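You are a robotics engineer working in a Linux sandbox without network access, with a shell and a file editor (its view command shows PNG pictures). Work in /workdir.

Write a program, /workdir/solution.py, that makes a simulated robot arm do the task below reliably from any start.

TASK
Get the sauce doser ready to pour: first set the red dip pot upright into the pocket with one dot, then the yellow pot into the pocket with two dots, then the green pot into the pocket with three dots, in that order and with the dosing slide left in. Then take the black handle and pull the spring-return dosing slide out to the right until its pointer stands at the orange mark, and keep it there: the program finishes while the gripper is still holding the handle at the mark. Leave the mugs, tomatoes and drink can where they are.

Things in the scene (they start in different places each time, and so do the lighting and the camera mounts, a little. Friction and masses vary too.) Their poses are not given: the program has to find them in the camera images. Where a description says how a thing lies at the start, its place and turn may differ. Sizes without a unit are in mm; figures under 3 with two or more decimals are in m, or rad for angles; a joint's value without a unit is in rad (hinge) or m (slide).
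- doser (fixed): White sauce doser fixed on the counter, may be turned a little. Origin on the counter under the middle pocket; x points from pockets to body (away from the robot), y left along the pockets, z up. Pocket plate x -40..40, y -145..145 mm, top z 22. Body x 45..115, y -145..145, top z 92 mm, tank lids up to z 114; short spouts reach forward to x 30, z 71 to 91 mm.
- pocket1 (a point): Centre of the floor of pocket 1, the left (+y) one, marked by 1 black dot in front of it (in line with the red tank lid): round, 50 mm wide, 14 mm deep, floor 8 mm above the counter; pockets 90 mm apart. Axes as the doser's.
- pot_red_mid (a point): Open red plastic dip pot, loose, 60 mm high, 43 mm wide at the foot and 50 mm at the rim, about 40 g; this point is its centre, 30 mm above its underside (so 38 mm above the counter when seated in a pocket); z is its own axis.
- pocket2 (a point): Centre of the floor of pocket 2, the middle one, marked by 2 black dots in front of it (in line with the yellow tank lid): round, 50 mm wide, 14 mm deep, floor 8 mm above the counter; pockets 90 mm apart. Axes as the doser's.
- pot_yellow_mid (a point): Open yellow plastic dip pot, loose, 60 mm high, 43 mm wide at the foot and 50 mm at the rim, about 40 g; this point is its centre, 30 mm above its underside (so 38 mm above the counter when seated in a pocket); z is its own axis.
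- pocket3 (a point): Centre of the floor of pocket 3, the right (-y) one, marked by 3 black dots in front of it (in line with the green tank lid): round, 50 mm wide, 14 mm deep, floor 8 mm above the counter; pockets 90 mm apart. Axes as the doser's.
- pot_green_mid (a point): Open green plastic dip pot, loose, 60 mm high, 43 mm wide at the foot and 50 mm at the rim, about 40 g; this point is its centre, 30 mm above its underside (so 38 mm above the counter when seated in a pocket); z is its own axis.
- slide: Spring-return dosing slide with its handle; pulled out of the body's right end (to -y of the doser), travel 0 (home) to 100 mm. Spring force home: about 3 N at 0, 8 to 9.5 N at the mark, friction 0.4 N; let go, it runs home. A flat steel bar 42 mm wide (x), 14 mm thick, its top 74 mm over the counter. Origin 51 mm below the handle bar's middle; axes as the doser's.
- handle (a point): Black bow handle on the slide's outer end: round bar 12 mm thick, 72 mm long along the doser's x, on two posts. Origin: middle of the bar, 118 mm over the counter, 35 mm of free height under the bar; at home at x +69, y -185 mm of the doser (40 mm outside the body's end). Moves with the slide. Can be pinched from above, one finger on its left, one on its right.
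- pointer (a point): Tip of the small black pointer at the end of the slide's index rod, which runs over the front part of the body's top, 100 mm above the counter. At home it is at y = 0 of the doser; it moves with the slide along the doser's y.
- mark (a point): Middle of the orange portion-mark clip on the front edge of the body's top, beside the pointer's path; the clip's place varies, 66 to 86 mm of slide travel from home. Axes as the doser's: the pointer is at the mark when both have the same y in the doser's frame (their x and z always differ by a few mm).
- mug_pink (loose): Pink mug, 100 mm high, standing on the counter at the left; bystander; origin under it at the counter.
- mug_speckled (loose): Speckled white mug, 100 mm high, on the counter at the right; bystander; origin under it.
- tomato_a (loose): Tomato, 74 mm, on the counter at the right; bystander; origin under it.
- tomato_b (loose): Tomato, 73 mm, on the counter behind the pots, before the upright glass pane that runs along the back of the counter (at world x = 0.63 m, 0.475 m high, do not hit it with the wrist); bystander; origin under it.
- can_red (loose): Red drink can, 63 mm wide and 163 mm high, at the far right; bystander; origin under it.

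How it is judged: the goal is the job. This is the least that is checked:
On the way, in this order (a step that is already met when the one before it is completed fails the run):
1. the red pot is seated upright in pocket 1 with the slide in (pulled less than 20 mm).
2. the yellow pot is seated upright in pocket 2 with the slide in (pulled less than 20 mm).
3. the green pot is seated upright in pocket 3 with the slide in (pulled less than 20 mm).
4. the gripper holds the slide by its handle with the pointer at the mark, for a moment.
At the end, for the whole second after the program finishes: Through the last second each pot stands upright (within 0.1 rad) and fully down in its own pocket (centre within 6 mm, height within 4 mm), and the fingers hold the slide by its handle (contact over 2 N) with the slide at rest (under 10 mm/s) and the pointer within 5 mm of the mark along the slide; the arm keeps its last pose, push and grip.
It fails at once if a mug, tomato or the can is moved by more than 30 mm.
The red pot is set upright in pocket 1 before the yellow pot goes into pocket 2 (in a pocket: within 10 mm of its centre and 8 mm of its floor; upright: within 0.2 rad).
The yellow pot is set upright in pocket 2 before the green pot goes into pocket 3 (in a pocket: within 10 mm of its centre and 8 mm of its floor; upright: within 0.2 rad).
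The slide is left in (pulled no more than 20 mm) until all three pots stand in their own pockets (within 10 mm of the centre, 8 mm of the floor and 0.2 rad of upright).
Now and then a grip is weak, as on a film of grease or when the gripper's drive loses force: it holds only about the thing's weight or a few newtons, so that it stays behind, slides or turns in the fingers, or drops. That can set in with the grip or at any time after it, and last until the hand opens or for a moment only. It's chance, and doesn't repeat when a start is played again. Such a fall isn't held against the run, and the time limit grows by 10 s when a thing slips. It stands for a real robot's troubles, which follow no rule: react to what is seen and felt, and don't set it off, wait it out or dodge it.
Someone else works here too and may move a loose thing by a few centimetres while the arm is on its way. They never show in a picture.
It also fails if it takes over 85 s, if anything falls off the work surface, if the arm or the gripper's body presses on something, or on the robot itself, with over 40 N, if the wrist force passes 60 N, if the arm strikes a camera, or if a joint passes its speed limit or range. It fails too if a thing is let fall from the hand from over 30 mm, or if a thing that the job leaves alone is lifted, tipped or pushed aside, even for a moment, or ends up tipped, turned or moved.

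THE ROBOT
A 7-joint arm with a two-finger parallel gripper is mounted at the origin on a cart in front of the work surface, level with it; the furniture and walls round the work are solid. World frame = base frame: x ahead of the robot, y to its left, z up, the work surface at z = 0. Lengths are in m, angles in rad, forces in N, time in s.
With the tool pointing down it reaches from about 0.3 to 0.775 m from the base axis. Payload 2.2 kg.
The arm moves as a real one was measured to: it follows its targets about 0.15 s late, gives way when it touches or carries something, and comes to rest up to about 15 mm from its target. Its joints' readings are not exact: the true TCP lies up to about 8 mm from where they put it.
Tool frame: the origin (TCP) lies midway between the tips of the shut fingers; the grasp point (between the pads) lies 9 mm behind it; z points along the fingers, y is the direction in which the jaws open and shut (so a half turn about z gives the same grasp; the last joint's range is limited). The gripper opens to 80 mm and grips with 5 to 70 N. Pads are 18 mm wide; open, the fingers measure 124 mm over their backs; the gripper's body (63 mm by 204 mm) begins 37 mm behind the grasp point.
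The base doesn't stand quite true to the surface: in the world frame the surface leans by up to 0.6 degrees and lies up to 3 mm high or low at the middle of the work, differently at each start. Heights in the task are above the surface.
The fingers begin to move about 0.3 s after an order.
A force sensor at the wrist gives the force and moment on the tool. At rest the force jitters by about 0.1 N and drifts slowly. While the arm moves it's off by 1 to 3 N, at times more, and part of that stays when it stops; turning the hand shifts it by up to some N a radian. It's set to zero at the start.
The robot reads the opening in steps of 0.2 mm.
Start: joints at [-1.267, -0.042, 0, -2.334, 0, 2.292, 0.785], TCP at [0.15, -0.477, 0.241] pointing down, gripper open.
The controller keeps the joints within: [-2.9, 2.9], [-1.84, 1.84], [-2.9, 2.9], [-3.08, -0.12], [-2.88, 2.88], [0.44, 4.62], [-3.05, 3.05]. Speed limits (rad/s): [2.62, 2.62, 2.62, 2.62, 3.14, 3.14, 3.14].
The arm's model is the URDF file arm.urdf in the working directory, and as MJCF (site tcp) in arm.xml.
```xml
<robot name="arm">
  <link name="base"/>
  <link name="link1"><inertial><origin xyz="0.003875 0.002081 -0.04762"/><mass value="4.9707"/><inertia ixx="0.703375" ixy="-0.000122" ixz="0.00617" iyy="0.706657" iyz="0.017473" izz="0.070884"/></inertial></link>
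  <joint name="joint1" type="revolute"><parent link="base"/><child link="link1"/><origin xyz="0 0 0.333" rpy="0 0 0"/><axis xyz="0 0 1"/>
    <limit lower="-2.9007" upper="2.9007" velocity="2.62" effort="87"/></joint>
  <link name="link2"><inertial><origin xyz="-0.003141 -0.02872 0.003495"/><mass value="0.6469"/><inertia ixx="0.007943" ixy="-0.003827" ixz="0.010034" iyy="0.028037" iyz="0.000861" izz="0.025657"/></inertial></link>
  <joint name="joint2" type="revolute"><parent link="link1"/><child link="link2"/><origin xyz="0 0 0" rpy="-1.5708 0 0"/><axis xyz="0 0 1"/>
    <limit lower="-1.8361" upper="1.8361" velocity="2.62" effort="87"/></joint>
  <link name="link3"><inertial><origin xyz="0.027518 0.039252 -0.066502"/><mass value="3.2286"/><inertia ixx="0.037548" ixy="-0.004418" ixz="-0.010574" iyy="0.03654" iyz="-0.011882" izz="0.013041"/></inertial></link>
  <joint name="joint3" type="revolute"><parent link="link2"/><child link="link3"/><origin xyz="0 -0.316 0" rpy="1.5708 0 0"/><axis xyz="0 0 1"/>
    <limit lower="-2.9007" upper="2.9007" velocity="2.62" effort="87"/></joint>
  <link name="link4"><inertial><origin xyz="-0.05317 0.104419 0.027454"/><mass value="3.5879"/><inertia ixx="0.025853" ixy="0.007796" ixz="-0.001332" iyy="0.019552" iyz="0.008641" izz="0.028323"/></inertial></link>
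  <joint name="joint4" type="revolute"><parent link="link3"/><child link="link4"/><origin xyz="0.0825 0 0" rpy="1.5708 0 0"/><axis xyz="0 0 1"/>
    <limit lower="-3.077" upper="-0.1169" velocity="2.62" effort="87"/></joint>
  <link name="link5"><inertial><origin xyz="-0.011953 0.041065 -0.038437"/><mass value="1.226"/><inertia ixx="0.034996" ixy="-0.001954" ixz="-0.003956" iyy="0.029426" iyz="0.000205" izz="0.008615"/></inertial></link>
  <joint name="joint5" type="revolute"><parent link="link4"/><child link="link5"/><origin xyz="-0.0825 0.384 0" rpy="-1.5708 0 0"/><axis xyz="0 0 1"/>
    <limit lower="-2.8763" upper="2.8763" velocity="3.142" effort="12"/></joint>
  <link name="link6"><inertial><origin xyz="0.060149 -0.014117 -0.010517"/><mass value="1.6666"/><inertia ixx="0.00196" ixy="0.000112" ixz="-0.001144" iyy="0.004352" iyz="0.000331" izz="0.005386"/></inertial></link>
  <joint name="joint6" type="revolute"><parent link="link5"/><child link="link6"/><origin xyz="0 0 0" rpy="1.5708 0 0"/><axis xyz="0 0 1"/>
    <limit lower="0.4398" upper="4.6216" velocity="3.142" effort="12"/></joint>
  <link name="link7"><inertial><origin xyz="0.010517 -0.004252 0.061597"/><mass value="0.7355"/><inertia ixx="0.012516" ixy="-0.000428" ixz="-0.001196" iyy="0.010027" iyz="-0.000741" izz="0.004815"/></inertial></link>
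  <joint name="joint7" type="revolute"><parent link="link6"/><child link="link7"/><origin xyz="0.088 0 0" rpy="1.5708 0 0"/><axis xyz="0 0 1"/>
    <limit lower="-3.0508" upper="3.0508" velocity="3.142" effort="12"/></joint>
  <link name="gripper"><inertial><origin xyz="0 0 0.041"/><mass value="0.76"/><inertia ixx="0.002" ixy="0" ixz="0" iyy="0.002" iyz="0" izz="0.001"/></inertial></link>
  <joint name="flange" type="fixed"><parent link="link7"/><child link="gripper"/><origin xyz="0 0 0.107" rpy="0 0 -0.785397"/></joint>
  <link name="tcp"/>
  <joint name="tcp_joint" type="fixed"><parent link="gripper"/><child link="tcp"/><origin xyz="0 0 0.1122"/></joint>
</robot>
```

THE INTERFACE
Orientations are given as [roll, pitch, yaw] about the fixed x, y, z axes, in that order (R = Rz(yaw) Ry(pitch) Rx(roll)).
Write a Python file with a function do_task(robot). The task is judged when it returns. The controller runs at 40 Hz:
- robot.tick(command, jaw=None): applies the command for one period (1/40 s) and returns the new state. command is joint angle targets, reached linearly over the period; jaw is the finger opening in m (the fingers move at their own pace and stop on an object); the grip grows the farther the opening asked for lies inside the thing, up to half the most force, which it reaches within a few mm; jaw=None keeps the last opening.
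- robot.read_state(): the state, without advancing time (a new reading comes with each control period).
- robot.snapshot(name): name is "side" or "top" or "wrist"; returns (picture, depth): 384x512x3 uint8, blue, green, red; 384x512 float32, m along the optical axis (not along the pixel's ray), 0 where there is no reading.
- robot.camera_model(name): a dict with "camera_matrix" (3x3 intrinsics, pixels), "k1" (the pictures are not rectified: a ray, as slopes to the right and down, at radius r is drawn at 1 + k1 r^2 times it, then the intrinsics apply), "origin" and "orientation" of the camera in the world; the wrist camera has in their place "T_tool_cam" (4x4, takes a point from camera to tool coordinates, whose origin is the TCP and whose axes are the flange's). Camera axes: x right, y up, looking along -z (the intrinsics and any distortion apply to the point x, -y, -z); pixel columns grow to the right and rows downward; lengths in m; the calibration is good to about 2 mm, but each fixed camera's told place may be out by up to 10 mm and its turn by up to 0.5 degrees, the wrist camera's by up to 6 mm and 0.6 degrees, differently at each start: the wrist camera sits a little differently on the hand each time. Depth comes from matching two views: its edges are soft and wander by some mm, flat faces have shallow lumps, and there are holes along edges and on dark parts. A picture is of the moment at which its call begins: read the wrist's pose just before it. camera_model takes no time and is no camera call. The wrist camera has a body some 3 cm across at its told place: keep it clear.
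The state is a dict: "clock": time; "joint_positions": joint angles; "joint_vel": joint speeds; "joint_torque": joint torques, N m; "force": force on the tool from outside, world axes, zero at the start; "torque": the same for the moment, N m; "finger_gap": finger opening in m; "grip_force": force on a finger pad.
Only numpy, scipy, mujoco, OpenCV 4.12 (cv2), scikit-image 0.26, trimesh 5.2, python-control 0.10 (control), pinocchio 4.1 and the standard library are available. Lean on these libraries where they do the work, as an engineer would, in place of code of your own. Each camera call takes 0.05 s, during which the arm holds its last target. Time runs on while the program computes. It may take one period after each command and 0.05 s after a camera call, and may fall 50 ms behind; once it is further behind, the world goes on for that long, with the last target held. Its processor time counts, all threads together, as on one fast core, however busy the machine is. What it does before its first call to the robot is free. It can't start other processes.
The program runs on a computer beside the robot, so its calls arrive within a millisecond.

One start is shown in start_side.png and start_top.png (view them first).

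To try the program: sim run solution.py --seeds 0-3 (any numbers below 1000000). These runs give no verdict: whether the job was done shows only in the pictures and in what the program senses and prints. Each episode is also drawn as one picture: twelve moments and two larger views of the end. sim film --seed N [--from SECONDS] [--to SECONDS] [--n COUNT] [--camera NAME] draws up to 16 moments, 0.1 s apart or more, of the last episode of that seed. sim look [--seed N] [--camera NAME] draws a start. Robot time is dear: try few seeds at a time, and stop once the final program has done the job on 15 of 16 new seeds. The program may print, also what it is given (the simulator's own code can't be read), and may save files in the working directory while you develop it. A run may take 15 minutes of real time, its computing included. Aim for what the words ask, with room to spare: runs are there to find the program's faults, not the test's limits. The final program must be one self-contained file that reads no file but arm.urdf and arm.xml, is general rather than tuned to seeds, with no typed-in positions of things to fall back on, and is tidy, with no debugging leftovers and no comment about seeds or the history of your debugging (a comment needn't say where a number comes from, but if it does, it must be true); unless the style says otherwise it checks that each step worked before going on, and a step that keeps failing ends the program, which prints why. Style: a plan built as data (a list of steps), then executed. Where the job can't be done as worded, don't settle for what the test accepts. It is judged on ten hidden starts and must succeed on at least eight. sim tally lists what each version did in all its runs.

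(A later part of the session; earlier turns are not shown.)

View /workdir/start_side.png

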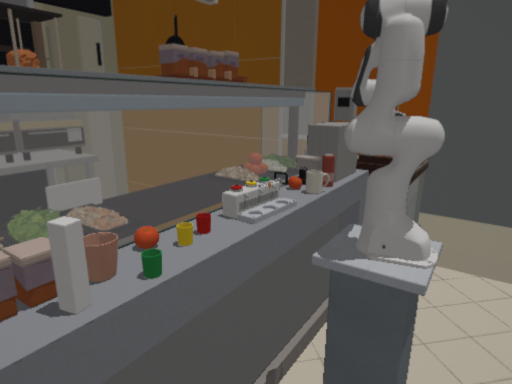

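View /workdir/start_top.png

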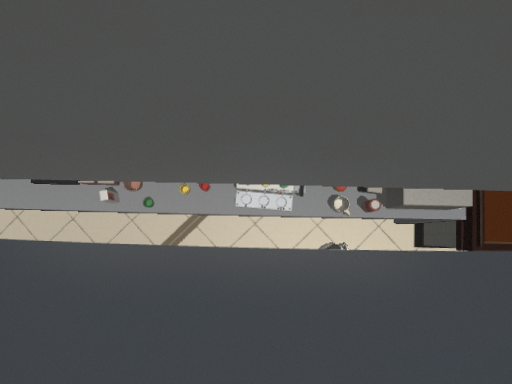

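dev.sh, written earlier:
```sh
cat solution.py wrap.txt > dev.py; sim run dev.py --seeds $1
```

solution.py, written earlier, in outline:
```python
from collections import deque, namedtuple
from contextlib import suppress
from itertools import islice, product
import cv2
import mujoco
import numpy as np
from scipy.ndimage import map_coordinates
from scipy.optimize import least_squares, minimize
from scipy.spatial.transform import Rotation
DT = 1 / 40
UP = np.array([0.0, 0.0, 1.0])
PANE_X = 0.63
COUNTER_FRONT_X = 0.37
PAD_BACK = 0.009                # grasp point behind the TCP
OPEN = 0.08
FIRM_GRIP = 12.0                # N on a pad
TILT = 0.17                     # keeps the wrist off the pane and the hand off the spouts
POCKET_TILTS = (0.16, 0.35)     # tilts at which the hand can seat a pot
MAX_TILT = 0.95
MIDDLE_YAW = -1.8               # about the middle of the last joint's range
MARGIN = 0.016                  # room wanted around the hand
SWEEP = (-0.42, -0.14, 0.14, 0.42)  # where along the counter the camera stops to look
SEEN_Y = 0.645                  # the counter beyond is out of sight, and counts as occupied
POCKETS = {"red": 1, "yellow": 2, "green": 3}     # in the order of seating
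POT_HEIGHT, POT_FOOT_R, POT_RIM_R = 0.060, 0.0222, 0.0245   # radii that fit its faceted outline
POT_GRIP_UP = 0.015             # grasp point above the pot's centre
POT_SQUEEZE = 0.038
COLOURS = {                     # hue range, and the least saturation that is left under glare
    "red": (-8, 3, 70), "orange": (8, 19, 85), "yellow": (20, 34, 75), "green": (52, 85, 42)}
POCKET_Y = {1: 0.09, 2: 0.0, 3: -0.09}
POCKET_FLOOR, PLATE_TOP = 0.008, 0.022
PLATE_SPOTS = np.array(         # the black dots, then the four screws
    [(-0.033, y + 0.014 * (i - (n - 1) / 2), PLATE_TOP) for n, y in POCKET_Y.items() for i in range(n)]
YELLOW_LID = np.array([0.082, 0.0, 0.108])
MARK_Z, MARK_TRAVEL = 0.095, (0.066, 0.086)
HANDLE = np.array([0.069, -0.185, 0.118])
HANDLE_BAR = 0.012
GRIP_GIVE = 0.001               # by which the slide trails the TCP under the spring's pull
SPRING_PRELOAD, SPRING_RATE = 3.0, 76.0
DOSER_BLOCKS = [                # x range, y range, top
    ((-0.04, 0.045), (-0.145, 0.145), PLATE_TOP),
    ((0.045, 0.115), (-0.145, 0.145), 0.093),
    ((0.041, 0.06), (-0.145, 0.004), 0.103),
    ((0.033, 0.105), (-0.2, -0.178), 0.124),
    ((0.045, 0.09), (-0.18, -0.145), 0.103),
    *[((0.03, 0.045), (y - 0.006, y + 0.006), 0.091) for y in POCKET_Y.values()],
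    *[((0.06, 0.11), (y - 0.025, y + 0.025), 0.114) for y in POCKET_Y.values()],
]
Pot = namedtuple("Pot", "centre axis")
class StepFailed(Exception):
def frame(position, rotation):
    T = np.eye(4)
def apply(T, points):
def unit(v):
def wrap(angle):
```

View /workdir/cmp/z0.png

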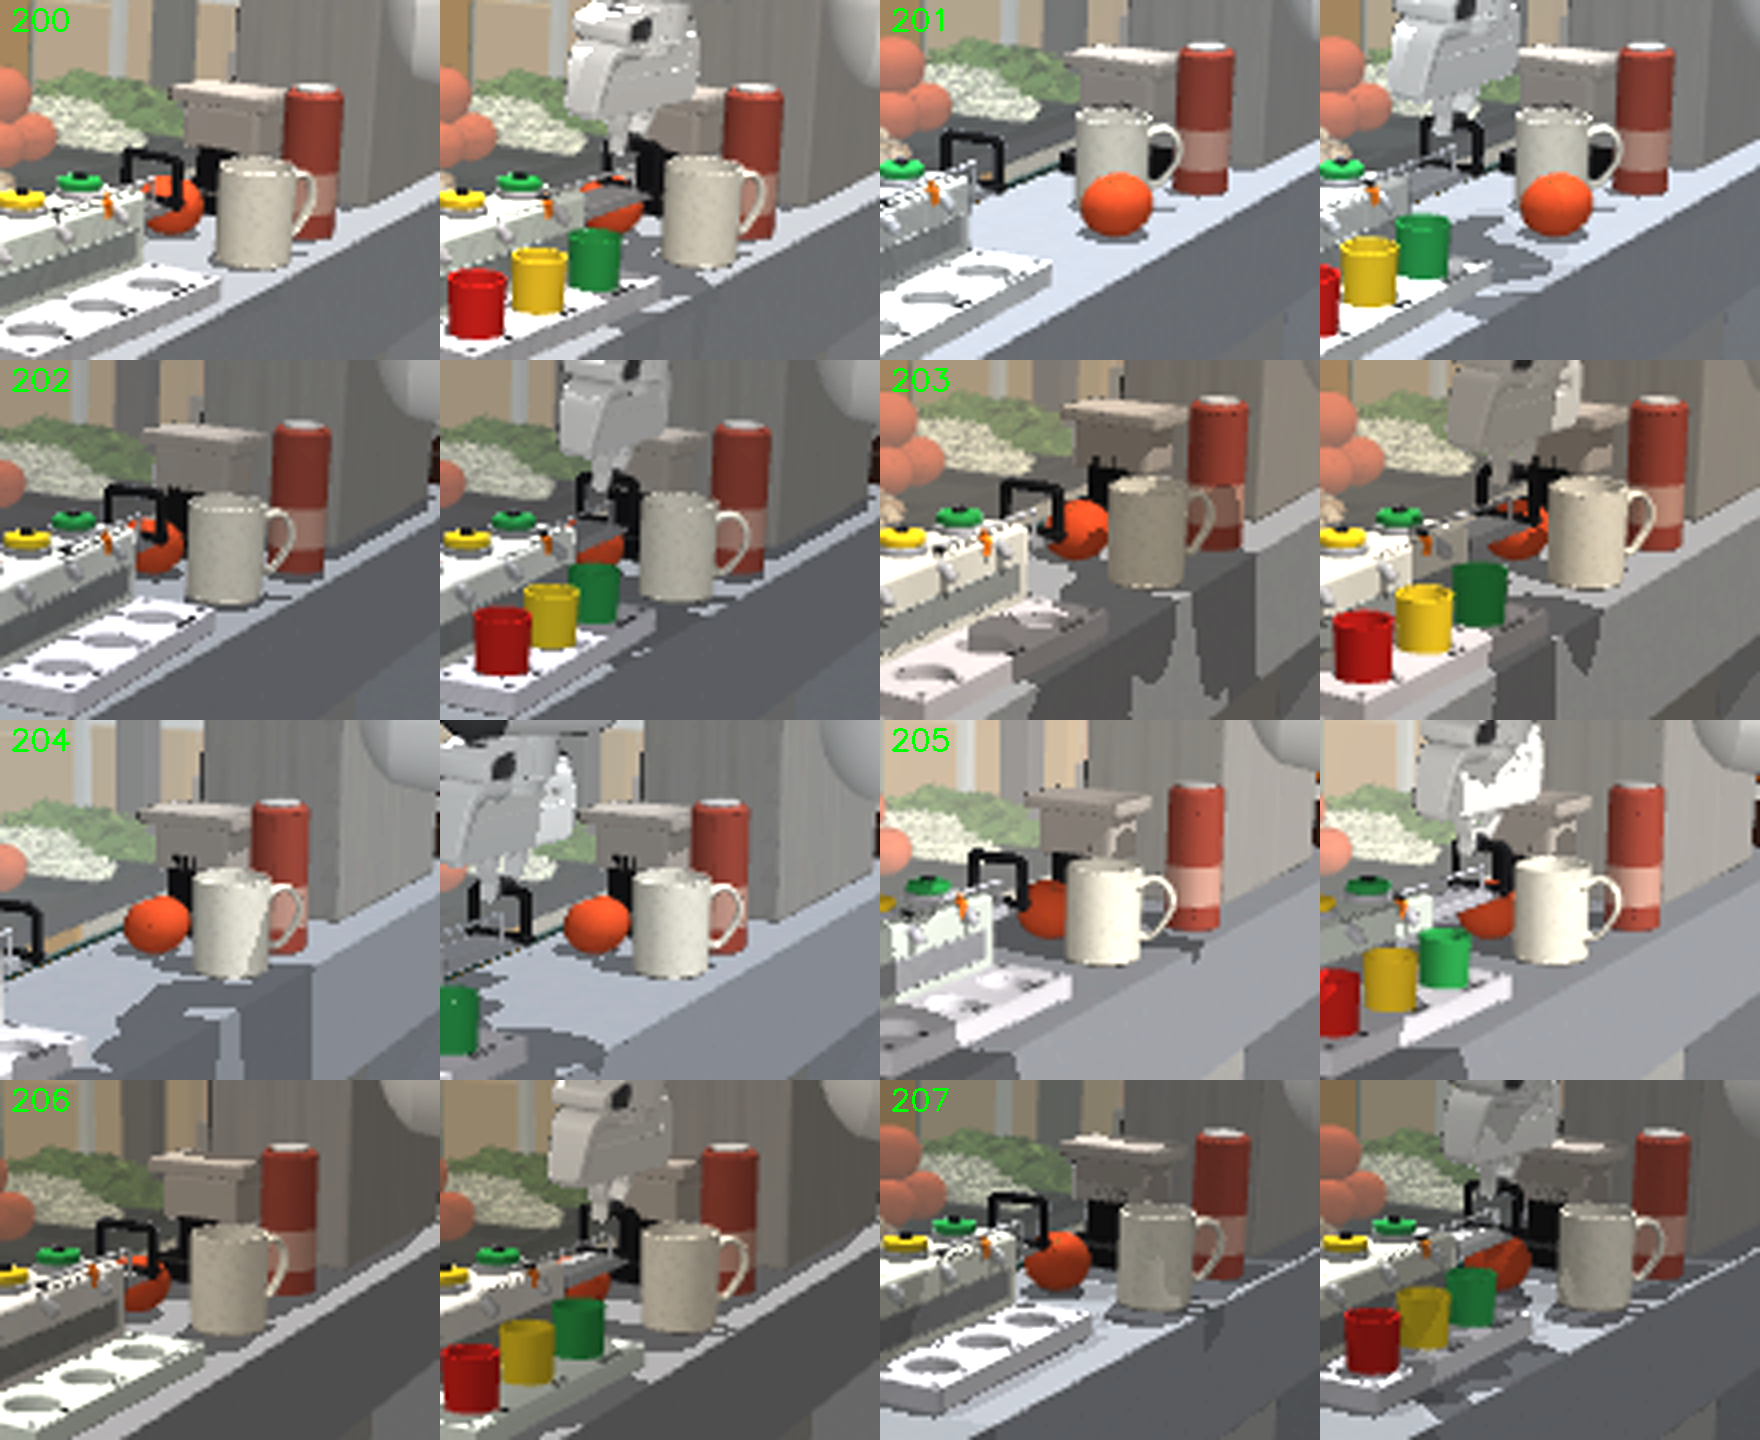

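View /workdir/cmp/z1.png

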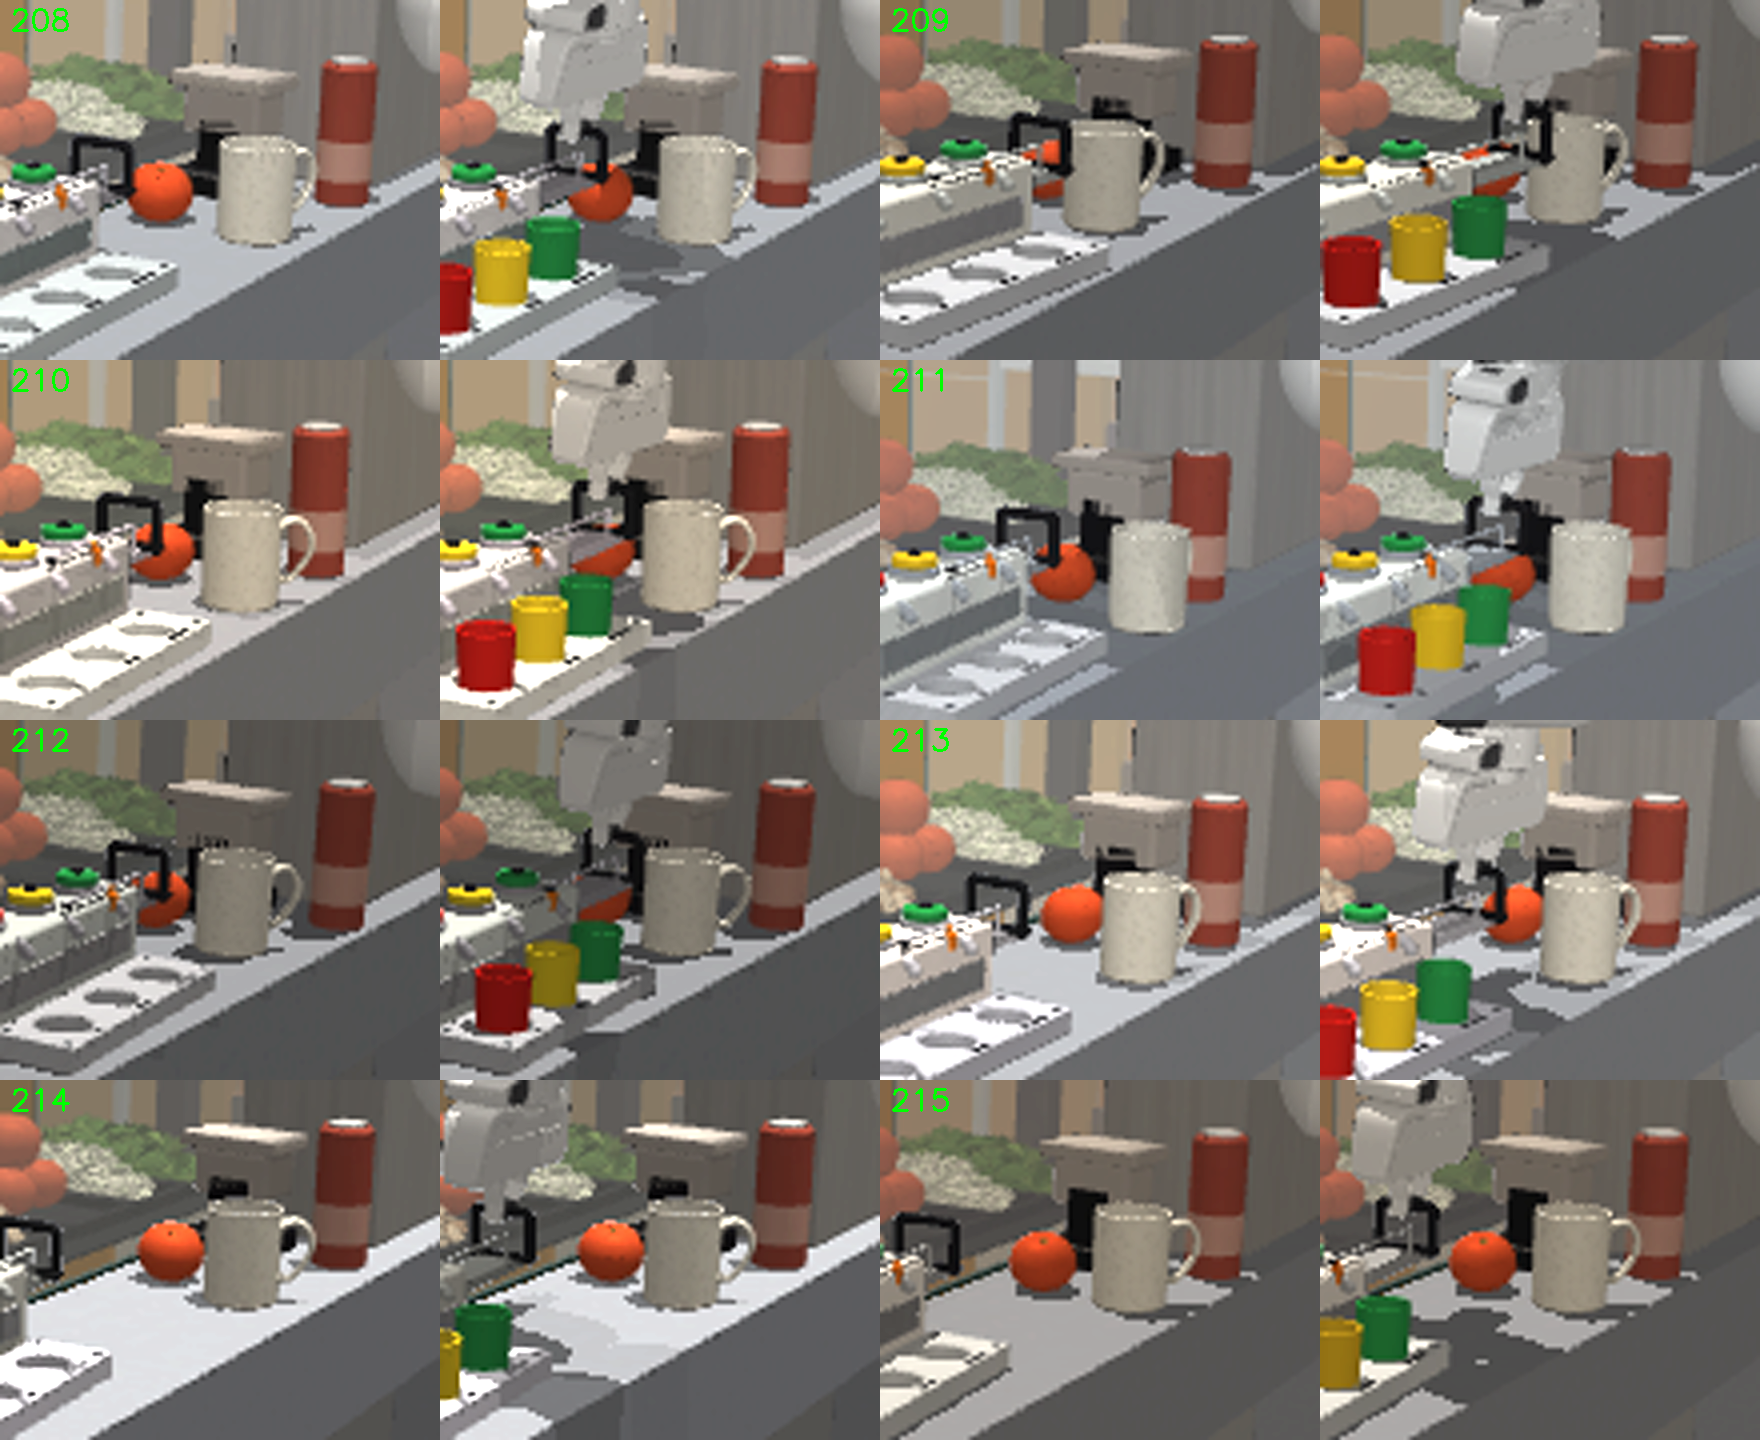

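```bash
cd /workdir; sim film --seed 209 --from 43.5 --to 48.5 --n 12 --camera wrist; sim film --seed 209 --from 43.5 --to 48.5 --n 12 --camera side; sim film --seed 209 --from 0 --to 3 --n 4 --camera wrist; cat dev.sh; cat wrap.txt
```

```text
picture: /workdir/pics/part_41_209.png
picture: /workdir/pics/part_42_209.png
picture: /workdir/pics/part_43_209.png
cat solution.py wrap.txt > dev.py; echo "TMAX=${2:-120}" >> dev.py; sim run dev.py --seeds $1

import pickle, traceback, time as _t
_do=do_task
class _Rec:
    def __init__(s,r): s.r=r;s.log=[];s.shots=[];s.fits=[]
    def tick(s,c,j=None):
        if s.log and s.log[-1][2]['clock']>TMAX: raise RuntimeError('tmax')
        st=s.r.tick(c,j);s.log.append((c,j,st,_J[0].arm.pose if _J else None));return st
    def read_state(s): return s.r.read_state()
    def camera_model(s,n): return s.r.camera_model(n)
    def snapshot(s,n):
        st=s.r.read_state();o=s.r.snapshot(n);s.shots.append((st,o));return o
_J=[];_init=Job.__init__
def _i(s,r): _init(s,r);_J.append(s)
Job.__init__=_i
_is=Scene.is_seated
def _s(s,c,k):
    p=carried(np.linalg.inv(s.doser),s.pots[c]);print('        seat',c,((p.centre-[0,POCKET_Y[k],.038])*1e3).round(1),p.axis.round(2));return _is(s,c,k)
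Scene.is_seated=_s
_fp=fit_pot
def do_task(robot):
    global fit_pot
    r=_Rec(robot)
    def fit_pot(v,m,p,g):
        o=_fp(v,m,p,g);r.fits.append((len(r.shots)-1,o[0],tuple(o[1])));return o
    try: _do(r)
    except Exception: print(traceback.format_exc()[-600:])
    j=_J[0];name='data/r_%d.pkl'%(_t.time()*1000%1e8);print(name)
    pickle.dump(dict(log=r.log,shots=[(st,(cv2.imencode('.png',o[0])[1],cv2.imencode('.png',(np.minimum(o[1],6)*1e4).astype('u2'))[1])) for st,o in r.shots[-70:]],off=max(0,len(r.shots)-70),fits=r.fits,cm=robot.camera_model('wrist'),mount=j.camera.mount,doser=j.scene.doser,pots={k:tuple(v) for k,v in j.scene.pots.items()},pose=j.arm.pose,q=j.arm.q,cloud=j.scene.cloud.astype('f2')),open(name,'wb'))
```

View /workdir/pics/part_41_209.png

```bash
cd /workdir; python3 -c "
import cv2,numpy as np
im=cv2.imread('pics/part_42_209.png');print(im.shape)
h,w=im.shape[0]//3,im.shape[1]//4
t=[cv2.resize(im[i*h:(i+1)*h,j*w:(j+1)*w][75:130,150:205],None,fx=6,fy=6,interpolation=cv2.INTER_CUBIC) for i in range(3) for j in range(4)]
cv2.imwrite('cmp/s209.png',np.vstack([np.hstack(t[i:i+4]) for i in (0,4,8)]))"
```

View /workdir/cmp/s209.png

View /workdir/pics/part_43_209.png

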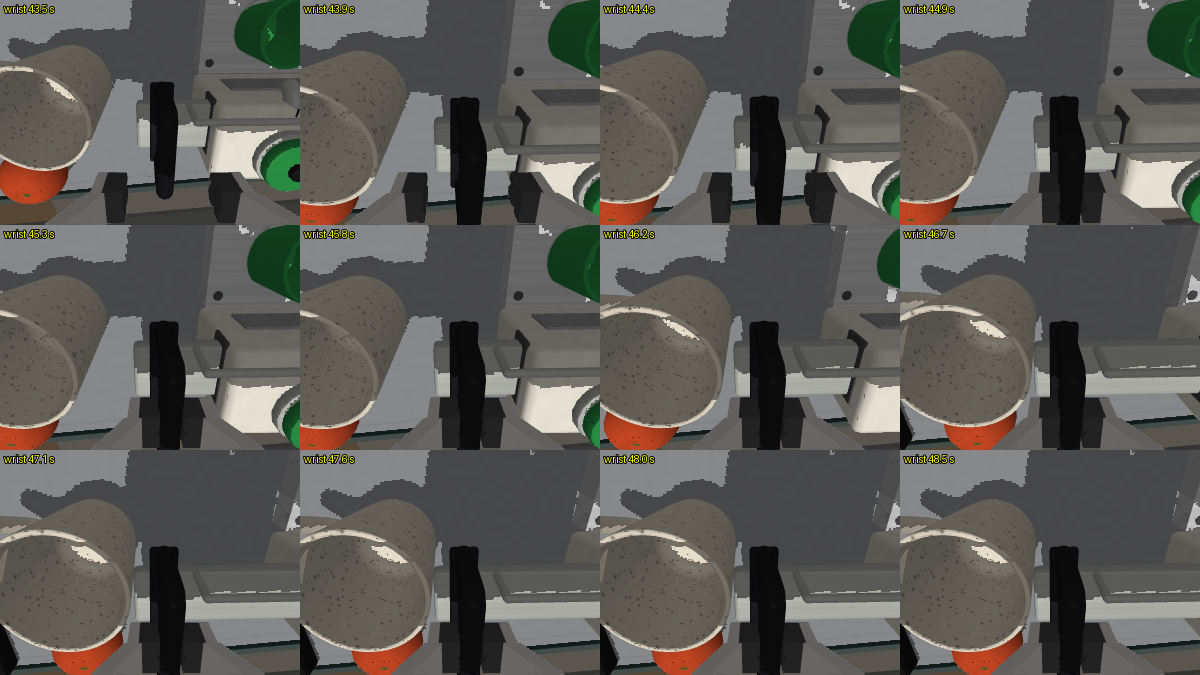

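```text
(675, 1200, 3)
```

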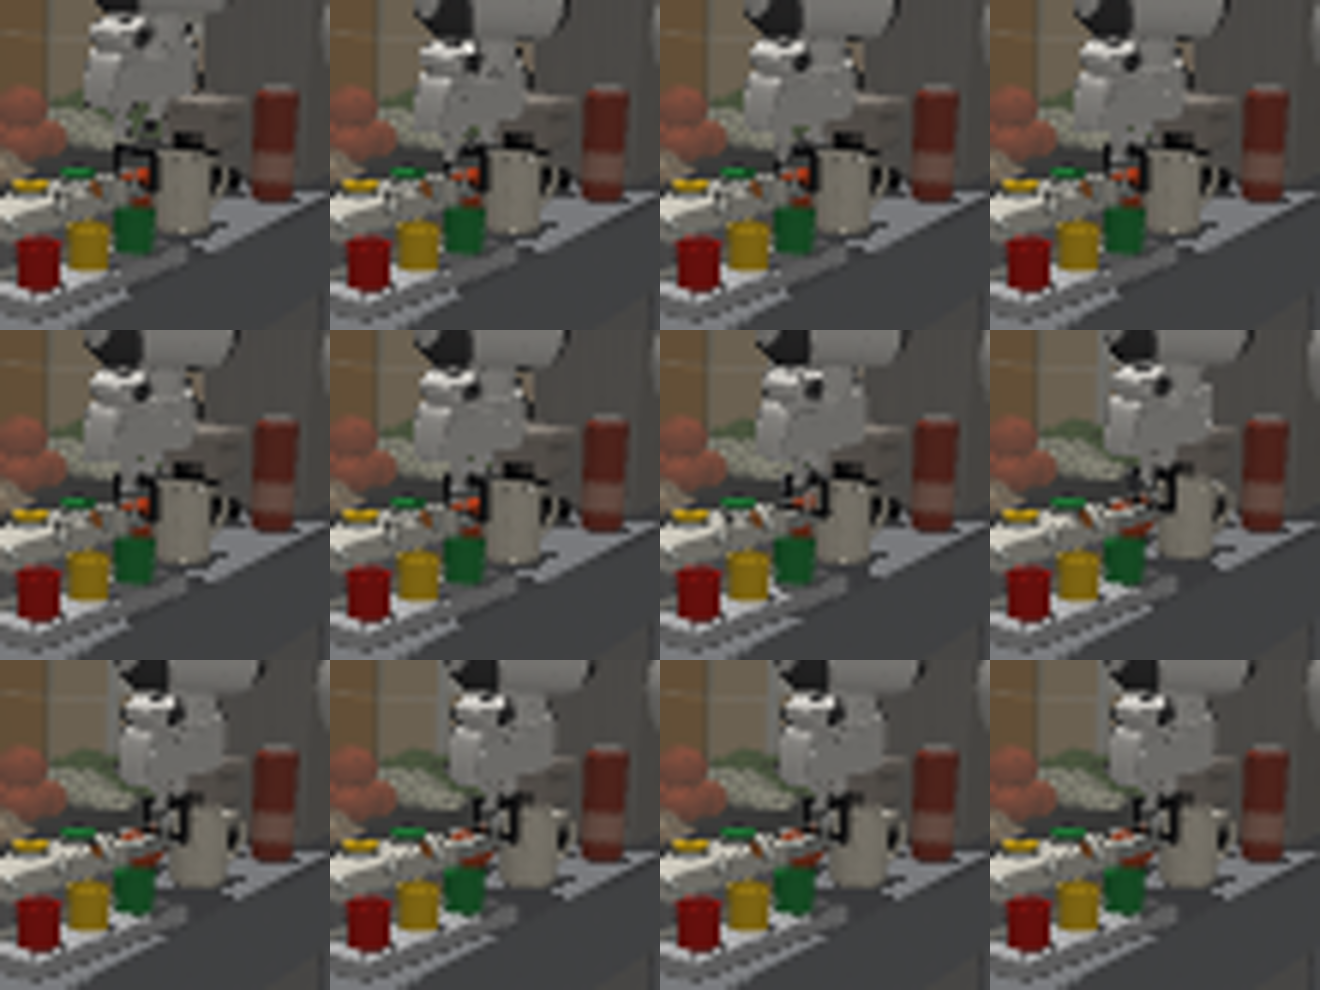

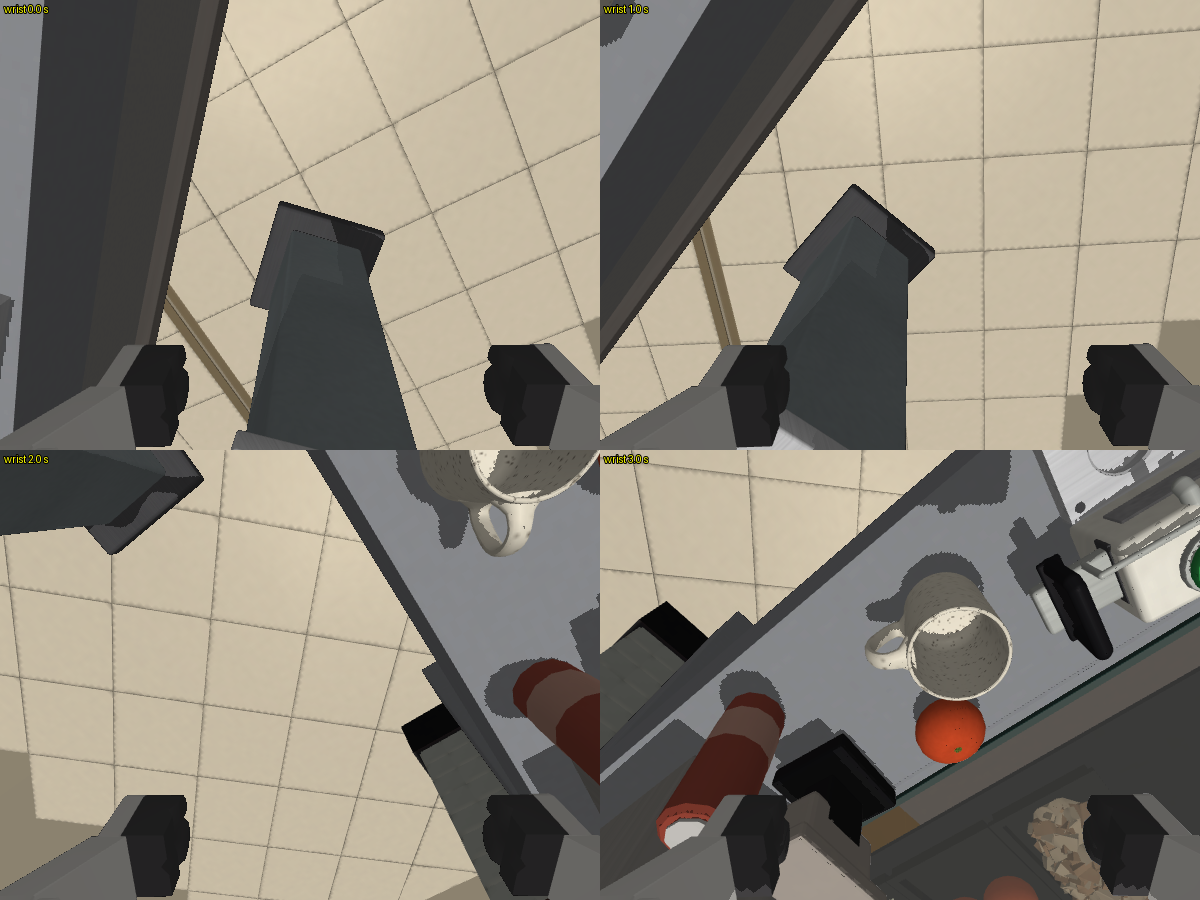

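```bash
cd /workdir; cat > mugshift.py <<'E'
import cv2,numpy as np,sys
from skimage.registration import phase_cross_correlation as pcc
def shift(im,box):
    a,b=[cv2.cvtColor(x,cv2.COLOR_BGR2GRAY).astype('f4') for x in (im[:,:600],im[:,600:])]
    x0,x1,y0,y1=box
    W=np.eye(2,3,dtype='f4');W[:,2]=x0,y0
    best=cv2.matchTemplate(b[y0-6:y1+6,x0-8:x1+8],a[y0:y1,x0:x1],cv2.TM_CCOEFF_NORMED)
    j,i=np.unravel_index(best.argmax(),best.shape);W[:,2]+=[i-8,j-6]
    try: c,W=cv2.findTransformECC(a[y0:y1,x0:x1],b,W,cv2.MOTION_TRANSLATION,(3,50,1e-5),None,1)
    except: c=0
    return W[:,2]-[x0,y0],c
L={200:(217,268),202:(187,240),203:(228,226),204:(192,256),205:(186,243),206:(191,252),207:(238,228),208:(218,242),209:(183,230),210:(203,250),211:(229,270),212:(196,235),213:(221,263),214:(204,226),215:(212,230)}
for s,(l,bt) in L.items():
    x=305+l//4;y=170+bt//4
    d,c=shift(cv2.imread(f'cmp/side_{s}.png'),(x+4,x+22,y-10,y+2))
    print(s,d.round(2),'px ~ %.0f mm across the view'%(d[0]*4.4),round(c,2))
E
python3 mugshift.py
cat > ld.py <<'E'
import pickle,cv2,numpy as np,glob
from solution import *
kin=Kinematics()
def load(f):
    d=pickle.load(open(f,'rb'));cam=Camera(d['cm']);cam.mount=d['mount']
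    d['cam']=cam
    d['view']=lambda i:(lambda st,o:View(cam,kin.tcp(st['joint_positions']),st['finger_gap'],cv2.imdecode(o[0],1),(cv2.imdecode(o[1],-1)/1e4).astype('f4')))(*d['shots'][i])
    return d
E
python3 -c "
from ld import *
fs=sorted(glob.glob('data/r_*.pkl'));print(fs)
t=[]
for f in fs:
    d=load(f)
    if len(d['shots'])>15:
        p=d['view'](-1).picture.copy();cv2.putText(p,f[7:15],(5,20),0,.7,(0,255,0),2);t.append(p)
t=t[-12:]
while len(t)%4:t.append(t[0]*0)
cv2.imwrite('cmp/last.png',np.vstack([np.hstack(t[i:i+4]) for i in range(0,len(t),4)]))
"
```

View /workdir/cmp/last.png

```text
200 [ 1.48 -0.16] px ~ 7 mm across the view 0.74
202 [ 1.97 -0.11] px ~ 9 mm across the view 0.73
203 [4.69 4.42] px ~ 21 mm across the view 0.58
204 [ 0.7  -0.19] px ~ 3 mm across the view 0.72
205 [ 1.73 -0.01] px ~ 8 mm across the view 0.95
206 [ 1.85 -0.44] px ~ 8 mm across the view 0.76
207 [ 0.17 -0.08] px ~ 1 mm across the view 0.86
208 [ 0.07 -0.1 ] px ~ 0 mm across the view 0.88
209 [ 5.66 -2.09] px ~ 25 mm across the view 0.91
210 [ 0.41 -0.38] px ~ 2 mm across the view 0.69
211 [ 0.28 -0.09] px ~ 1 mm across the view 0.98
212 [1.41 0.35] px ~ 6 mm across the view 0.73
213 [ 0.13 -0.  ] px ~ 1 mm across the view 0.97
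214 [-0.  0.] px ~ -0 mm across the view 1.0
215 [0. 0.] px ~ 0 mm across the view 1.0
['data/r_26297116.pkl', 'data/r_26298168.pkl', 'data/r_26298807.pkl', 'data/r_26301531.pkl', 'data/r_26333807.pkl', 'data/r_26333822.pkl', 'data/r_26334960.pkl', 'data/r_26338743.pkl', 'data/r_26567155.pkl', 'data/r_26580810.pkl', 'data/r_26595513.pkl', 'data/r_26794470.pkl', 'data/r_26794566.pkl', 'data/r_26796880.pkl']
```

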